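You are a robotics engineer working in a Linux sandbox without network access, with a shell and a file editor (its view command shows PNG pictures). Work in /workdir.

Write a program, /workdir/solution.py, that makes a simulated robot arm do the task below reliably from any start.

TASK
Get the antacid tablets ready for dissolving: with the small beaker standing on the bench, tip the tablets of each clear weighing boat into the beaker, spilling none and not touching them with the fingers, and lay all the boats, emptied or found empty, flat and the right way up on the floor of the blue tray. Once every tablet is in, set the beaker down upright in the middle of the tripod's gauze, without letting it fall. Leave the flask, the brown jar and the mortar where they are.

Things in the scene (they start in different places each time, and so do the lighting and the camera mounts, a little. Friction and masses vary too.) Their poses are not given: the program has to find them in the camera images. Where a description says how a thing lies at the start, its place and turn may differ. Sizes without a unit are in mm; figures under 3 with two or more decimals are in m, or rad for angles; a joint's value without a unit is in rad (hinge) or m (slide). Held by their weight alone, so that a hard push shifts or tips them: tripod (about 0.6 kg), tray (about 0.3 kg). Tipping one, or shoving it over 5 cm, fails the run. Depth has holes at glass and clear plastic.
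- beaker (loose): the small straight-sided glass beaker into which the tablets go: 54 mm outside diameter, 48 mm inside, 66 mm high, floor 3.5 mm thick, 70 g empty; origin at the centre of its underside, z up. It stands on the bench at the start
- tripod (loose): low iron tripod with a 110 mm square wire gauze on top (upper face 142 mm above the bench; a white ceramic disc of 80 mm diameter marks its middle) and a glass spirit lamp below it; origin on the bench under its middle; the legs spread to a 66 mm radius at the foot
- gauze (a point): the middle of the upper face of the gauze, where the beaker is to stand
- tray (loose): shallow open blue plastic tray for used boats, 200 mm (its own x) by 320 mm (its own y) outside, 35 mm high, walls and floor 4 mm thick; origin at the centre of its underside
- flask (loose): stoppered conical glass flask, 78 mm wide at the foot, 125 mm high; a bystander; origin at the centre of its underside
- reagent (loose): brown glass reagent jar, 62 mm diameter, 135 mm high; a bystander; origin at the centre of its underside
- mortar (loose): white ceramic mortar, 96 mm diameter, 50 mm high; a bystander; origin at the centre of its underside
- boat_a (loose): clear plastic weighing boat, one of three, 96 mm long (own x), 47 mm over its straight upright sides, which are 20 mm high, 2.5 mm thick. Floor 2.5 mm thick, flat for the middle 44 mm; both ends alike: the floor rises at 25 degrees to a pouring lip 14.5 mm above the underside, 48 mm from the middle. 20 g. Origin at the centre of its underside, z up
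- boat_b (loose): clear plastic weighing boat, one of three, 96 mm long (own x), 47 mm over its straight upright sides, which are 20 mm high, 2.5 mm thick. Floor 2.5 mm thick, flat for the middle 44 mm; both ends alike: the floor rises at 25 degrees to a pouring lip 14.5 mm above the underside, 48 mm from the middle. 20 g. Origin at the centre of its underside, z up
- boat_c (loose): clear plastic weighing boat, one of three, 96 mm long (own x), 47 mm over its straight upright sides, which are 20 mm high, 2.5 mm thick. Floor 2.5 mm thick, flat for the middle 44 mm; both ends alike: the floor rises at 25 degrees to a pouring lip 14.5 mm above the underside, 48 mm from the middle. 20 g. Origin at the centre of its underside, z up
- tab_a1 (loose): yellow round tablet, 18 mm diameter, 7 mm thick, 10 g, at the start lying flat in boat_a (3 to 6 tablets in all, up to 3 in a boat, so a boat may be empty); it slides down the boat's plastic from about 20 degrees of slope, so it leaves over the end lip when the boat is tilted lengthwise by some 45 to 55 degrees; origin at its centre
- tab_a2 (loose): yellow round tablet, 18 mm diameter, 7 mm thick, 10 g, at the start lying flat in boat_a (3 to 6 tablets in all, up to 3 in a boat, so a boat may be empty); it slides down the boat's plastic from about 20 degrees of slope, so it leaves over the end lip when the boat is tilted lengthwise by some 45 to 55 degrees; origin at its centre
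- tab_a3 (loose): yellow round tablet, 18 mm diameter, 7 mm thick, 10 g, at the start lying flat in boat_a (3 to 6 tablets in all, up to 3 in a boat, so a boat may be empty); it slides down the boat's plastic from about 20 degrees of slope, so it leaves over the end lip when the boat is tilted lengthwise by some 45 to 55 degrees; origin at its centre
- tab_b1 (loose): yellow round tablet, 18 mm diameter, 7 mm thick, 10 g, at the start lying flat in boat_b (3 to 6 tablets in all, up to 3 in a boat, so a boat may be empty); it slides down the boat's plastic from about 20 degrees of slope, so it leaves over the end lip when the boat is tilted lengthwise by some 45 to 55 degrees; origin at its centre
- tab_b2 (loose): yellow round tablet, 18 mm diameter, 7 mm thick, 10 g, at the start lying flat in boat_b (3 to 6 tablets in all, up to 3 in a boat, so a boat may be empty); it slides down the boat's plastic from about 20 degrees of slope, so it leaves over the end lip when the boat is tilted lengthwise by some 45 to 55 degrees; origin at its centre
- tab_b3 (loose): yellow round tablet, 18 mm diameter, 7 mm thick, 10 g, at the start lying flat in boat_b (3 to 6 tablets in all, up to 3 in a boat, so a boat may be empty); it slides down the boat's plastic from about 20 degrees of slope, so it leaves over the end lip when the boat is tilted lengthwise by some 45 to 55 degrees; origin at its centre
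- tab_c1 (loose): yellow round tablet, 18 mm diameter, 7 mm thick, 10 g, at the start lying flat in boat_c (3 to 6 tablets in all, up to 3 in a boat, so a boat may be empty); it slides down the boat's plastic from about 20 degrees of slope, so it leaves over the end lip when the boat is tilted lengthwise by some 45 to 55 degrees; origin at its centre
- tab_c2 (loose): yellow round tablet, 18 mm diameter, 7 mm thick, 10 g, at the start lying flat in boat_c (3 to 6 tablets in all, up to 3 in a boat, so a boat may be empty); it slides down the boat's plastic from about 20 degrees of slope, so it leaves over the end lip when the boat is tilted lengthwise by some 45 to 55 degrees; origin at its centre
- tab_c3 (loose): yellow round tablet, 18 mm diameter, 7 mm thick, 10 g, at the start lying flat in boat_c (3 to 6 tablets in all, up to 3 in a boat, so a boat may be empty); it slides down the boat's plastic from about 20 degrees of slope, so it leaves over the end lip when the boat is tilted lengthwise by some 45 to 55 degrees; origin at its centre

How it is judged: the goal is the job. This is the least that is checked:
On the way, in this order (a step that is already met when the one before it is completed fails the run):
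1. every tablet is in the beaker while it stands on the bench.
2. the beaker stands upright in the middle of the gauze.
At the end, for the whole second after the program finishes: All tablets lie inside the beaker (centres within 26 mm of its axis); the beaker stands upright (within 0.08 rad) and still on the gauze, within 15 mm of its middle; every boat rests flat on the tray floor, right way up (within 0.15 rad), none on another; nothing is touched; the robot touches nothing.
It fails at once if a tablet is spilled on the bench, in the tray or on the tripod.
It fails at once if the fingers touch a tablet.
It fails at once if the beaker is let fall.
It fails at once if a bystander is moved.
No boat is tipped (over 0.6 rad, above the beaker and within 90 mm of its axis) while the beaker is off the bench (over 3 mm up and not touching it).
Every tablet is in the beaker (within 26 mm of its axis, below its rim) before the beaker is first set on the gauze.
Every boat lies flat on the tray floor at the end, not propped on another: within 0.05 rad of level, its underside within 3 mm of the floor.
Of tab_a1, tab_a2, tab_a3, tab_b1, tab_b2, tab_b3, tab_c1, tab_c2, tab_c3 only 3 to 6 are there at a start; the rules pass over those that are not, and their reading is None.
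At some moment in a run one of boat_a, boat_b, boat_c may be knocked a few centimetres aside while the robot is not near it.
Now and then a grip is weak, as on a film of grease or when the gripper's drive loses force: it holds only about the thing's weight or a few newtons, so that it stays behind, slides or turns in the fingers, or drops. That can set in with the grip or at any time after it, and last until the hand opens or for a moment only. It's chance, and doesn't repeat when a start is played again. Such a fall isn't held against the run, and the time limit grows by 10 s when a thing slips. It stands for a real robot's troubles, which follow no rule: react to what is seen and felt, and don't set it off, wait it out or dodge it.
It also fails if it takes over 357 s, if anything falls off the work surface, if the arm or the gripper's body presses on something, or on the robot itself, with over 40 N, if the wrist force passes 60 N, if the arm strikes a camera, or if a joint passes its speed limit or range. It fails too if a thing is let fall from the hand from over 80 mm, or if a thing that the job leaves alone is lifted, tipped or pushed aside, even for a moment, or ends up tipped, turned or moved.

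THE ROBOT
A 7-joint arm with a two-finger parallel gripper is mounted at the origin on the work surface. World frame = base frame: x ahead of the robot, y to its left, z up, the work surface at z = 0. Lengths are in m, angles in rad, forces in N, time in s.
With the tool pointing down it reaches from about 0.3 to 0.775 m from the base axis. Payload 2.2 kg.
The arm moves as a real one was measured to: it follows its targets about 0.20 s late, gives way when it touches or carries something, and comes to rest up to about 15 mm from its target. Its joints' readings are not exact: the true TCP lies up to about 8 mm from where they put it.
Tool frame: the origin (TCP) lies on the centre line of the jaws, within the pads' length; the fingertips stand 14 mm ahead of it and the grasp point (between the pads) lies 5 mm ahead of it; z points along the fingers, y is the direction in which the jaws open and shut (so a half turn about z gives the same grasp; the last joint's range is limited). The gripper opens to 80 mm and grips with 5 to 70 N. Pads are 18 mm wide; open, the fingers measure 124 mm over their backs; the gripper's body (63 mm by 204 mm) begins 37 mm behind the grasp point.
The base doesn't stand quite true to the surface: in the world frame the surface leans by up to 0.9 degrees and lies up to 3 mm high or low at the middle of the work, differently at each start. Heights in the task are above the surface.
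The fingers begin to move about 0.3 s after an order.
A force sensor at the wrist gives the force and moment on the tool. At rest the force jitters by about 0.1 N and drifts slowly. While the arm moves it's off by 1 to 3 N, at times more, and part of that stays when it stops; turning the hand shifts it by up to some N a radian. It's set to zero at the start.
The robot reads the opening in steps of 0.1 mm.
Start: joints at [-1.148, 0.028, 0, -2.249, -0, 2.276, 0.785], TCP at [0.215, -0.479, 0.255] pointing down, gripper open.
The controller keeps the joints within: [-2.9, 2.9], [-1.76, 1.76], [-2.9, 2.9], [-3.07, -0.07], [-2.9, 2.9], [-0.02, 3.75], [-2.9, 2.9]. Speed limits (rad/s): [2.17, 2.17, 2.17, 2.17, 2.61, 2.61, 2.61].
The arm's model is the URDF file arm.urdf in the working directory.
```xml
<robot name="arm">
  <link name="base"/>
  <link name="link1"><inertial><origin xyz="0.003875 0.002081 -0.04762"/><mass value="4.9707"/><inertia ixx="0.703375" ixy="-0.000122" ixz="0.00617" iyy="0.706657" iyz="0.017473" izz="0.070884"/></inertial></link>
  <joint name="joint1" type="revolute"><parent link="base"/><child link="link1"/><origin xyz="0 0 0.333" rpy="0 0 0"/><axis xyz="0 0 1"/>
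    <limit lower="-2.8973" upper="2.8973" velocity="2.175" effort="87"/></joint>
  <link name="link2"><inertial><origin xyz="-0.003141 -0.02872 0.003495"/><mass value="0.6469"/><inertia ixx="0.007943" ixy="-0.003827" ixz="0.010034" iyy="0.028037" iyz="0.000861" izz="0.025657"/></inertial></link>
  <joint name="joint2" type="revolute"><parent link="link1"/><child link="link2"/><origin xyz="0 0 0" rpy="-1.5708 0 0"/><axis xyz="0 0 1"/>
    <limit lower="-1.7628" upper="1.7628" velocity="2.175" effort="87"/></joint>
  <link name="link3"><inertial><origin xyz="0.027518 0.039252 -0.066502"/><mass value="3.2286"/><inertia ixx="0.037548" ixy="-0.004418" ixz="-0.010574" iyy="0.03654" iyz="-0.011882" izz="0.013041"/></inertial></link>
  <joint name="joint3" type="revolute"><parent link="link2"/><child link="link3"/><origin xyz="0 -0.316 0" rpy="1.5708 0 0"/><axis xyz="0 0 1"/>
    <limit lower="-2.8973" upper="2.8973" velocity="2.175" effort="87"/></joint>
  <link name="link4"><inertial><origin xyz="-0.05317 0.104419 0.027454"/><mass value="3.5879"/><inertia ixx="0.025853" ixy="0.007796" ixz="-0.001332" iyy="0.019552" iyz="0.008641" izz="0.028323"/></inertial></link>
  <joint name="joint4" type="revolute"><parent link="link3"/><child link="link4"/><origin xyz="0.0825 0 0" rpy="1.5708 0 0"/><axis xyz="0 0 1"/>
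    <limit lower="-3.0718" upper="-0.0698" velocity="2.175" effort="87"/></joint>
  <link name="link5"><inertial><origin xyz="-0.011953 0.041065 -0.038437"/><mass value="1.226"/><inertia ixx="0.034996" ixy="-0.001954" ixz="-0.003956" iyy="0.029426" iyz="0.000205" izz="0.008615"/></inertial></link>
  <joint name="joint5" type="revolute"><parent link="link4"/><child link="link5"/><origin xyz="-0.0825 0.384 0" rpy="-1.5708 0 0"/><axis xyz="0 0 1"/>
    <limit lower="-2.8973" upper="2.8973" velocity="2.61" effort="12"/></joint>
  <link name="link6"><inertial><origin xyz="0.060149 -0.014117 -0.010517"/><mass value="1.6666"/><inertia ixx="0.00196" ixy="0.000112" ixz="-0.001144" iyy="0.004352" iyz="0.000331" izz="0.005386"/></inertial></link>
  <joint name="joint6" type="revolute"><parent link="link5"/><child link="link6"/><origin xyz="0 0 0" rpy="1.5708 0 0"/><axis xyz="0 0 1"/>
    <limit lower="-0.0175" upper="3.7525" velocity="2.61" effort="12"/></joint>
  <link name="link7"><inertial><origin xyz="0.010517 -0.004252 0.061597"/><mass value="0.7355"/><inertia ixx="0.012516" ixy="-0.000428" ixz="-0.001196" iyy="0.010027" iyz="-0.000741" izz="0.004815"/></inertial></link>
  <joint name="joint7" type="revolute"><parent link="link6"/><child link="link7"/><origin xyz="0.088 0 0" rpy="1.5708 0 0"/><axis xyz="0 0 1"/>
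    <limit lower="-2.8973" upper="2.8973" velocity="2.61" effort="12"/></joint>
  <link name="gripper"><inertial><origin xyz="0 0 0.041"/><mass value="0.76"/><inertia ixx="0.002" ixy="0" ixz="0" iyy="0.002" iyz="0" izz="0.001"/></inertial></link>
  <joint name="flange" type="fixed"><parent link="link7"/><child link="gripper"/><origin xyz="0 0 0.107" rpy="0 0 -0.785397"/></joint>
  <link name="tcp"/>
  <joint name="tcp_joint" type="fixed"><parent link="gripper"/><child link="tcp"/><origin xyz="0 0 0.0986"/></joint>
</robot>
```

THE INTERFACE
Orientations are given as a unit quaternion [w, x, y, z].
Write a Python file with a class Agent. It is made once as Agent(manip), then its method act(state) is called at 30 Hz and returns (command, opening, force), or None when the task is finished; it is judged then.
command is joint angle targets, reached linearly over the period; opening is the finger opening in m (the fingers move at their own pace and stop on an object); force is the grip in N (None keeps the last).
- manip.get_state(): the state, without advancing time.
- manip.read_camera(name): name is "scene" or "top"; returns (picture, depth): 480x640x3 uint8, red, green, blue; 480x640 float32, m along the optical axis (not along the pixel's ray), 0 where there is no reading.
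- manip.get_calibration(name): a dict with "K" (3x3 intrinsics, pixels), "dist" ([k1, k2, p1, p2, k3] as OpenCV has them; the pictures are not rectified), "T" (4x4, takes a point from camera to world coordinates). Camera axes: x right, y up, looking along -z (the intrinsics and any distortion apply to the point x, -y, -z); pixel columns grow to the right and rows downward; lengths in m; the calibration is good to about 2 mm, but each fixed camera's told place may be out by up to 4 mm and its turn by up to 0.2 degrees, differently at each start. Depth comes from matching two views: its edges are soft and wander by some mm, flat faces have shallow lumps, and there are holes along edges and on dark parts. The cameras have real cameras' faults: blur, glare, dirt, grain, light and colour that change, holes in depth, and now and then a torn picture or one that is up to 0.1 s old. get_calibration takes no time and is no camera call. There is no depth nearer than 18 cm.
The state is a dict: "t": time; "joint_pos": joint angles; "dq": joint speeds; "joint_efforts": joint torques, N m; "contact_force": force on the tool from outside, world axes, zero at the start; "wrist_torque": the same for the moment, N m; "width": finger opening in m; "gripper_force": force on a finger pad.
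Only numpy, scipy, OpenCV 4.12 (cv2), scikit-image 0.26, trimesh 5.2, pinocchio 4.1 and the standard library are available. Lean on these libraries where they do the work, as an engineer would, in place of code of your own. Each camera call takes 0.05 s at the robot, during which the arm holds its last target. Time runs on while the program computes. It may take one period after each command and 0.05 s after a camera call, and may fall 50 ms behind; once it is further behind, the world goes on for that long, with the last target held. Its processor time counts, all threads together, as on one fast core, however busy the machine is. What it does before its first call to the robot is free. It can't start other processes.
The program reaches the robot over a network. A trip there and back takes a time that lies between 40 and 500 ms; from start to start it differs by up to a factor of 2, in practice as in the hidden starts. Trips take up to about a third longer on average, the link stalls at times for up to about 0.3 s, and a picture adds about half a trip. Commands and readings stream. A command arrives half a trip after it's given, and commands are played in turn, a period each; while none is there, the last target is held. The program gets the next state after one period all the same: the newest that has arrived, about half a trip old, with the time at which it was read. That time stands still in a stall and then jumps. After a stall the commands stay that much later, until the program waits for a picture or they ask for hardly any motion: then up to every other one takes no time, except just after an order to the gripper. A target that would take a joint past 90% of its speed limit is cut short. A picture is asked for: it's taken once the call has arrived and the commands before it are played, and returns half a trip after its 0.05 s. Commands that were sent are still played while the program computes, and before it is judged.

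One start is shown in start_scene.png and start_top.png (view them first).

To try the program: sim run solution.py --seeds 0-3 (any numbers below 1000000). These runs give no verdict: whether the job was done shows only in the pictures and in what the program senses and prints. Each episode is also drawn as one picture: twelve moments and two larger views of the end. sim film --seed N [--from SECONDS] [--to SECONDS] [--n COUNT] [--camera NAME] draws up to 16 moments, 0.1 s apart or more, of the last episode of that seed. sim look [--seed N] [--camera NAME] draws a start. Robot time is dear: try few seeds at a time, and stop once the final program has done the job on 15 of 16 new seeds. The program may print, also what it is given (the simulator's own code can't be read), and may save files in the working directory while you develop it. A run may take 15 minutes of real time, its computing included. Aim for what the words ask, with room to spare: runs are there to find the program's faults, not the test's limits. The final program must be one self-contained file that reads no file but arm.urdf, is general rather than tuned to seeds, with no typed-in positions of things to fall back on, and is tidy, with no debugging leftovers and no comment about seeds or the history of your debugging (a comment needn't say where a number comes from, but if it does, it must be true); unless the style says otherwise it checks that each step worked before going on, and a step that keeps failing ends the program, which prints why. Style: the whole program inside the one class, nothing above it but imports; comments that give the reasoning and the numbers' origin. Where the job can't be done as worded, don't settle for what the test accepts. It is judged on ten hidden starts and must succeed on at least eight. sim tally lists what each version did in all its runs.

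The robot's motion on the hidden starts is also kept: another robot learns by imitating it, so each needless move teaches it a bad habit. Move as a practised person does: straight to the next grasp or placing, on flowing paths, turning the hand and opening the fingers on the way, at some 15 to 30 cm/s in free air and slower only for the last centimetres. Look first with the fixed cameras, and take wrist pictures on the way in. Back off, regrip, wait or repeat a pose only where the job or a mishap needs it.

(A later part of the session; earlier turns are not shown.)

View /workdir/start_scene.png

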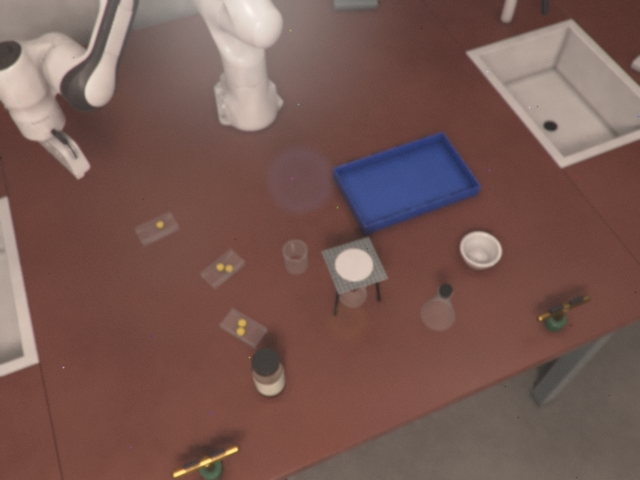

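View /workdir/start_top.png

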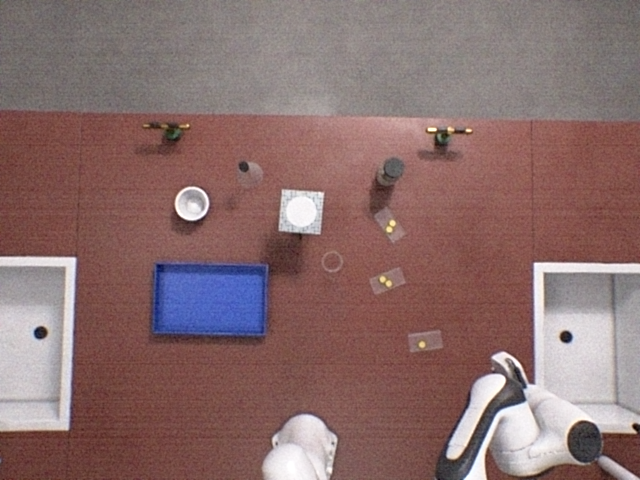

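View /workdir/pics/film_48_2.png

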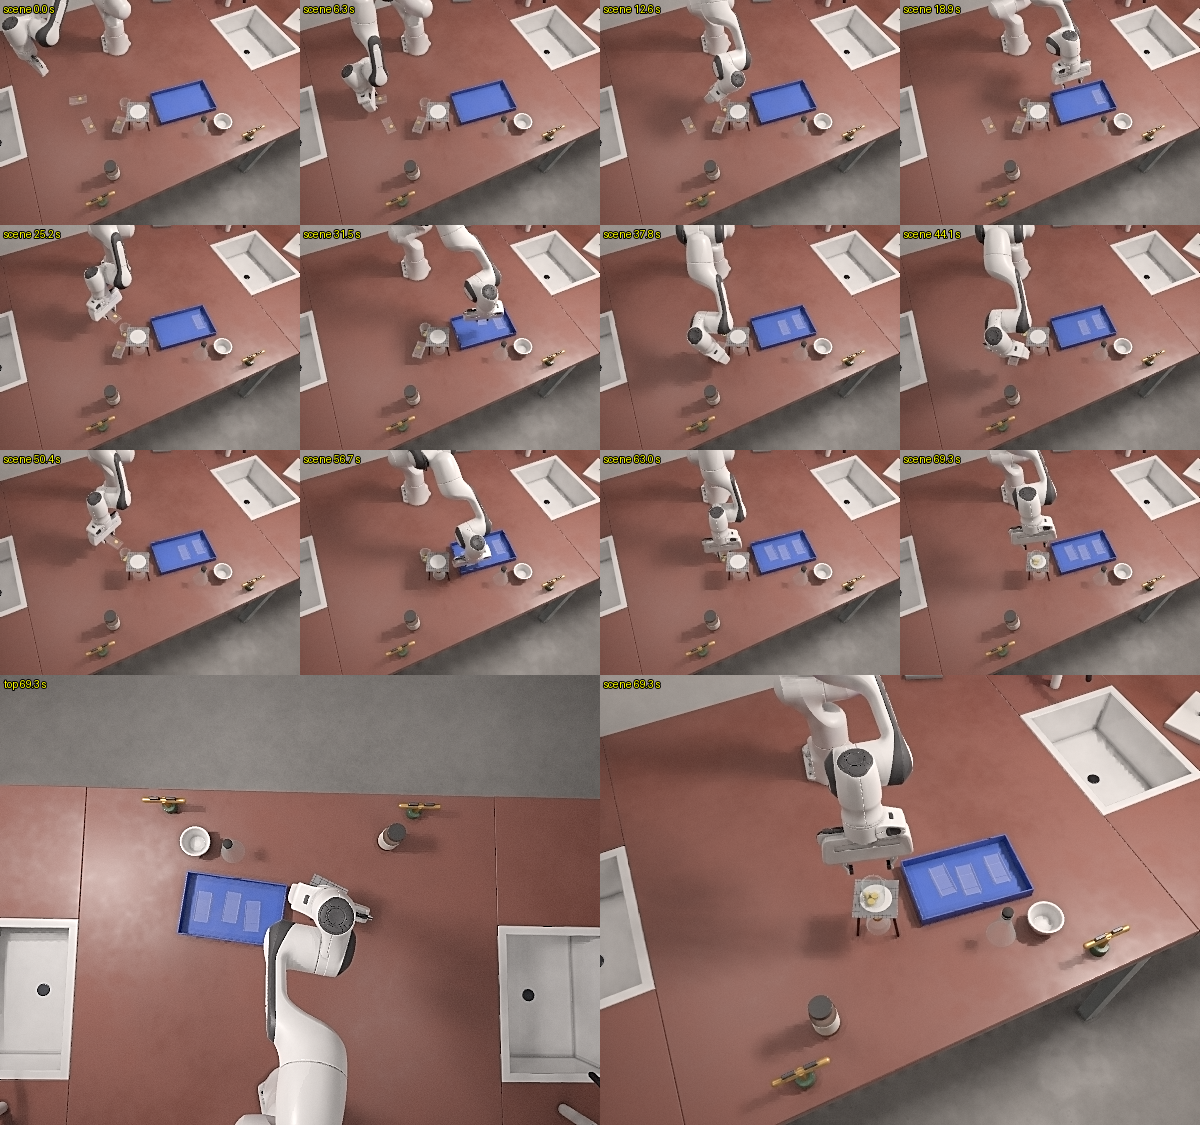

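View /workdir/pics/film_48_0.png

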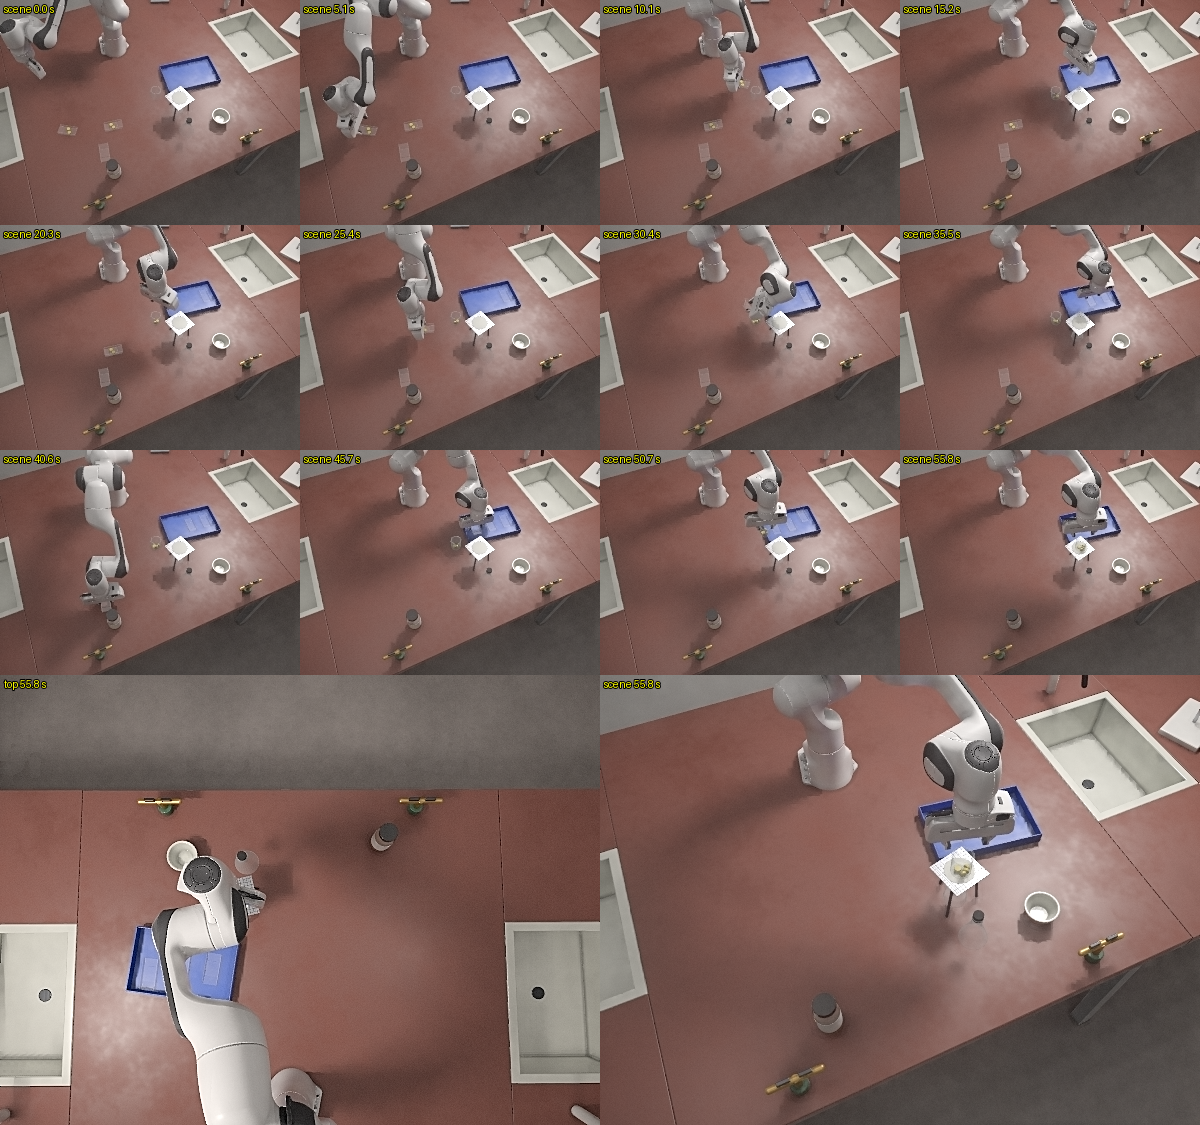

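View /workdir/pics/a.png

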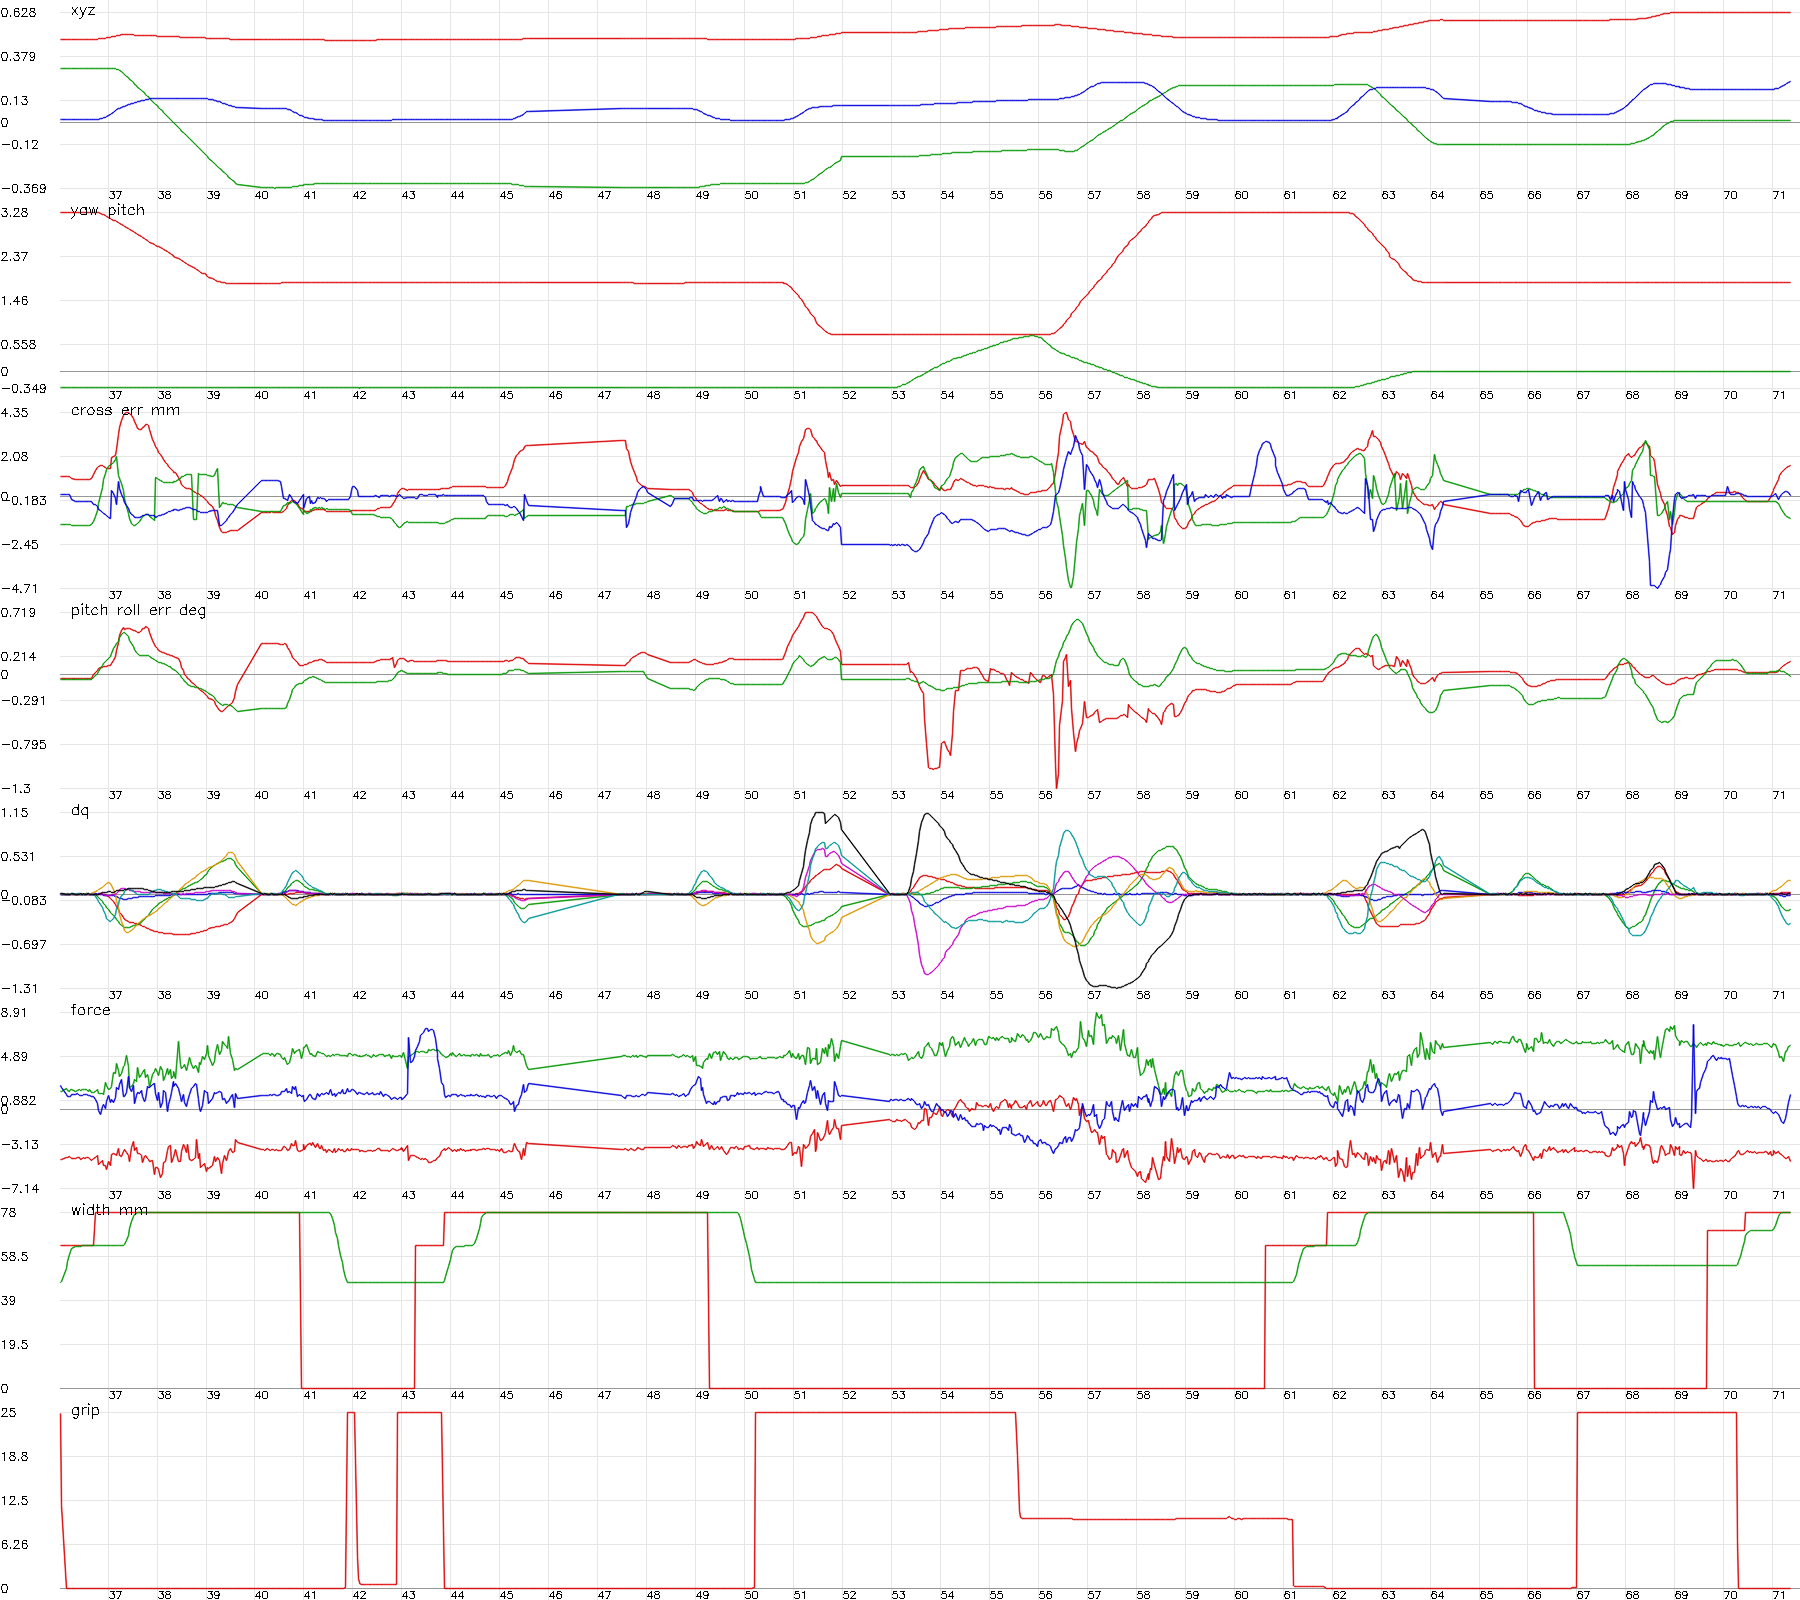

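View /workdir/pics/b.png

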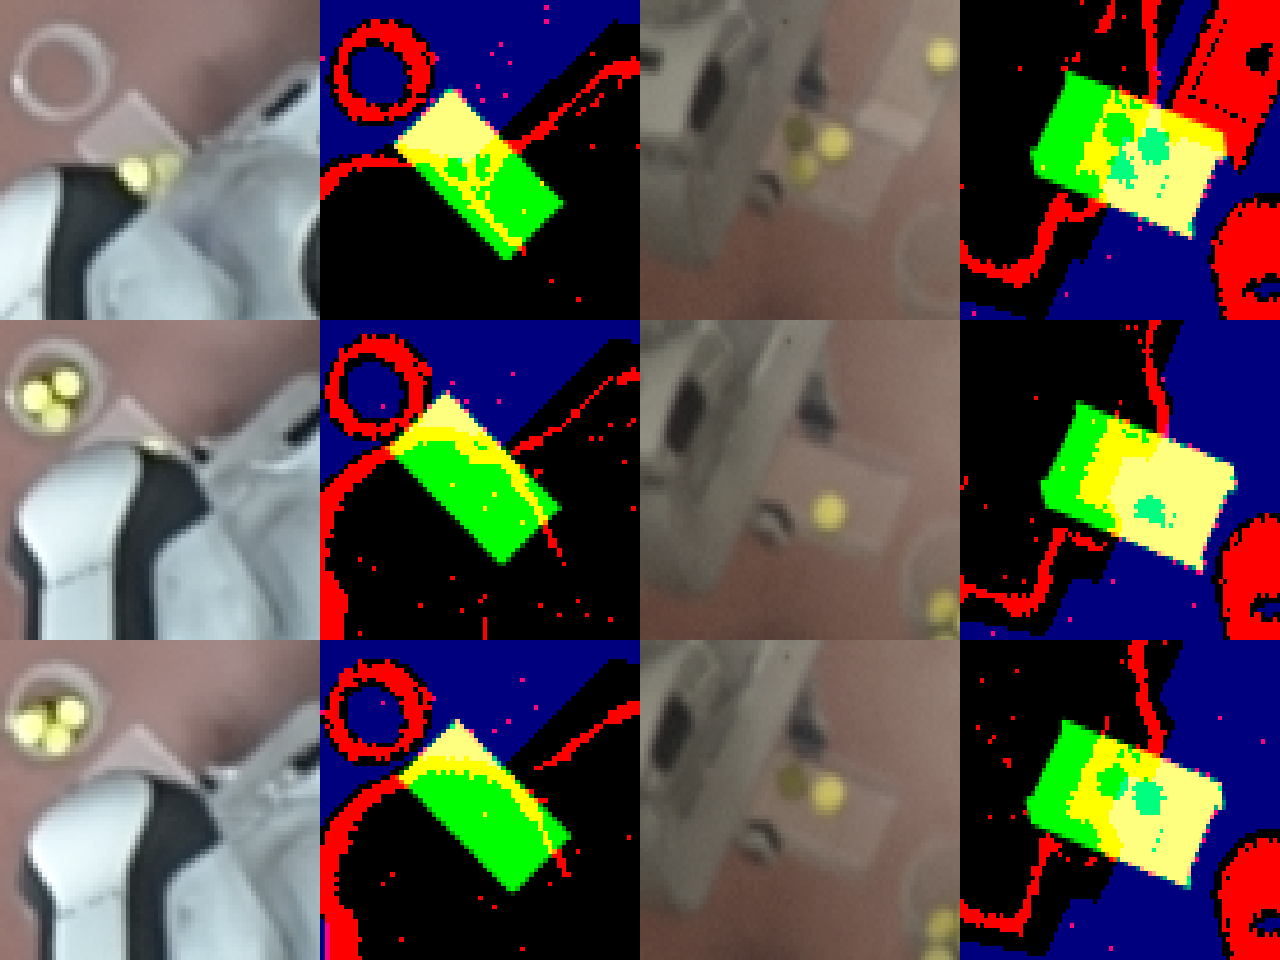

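```bash
cd /workdir; python3 dev/v.py 2 33 58; sim film --seed 2 --from 36 --to 47 --n 12 --camera scene
```

View /workdir/pics/b.png

View /workdir/pics/a.png

```text
picture: /workdir/pics/part_0_2.png
```

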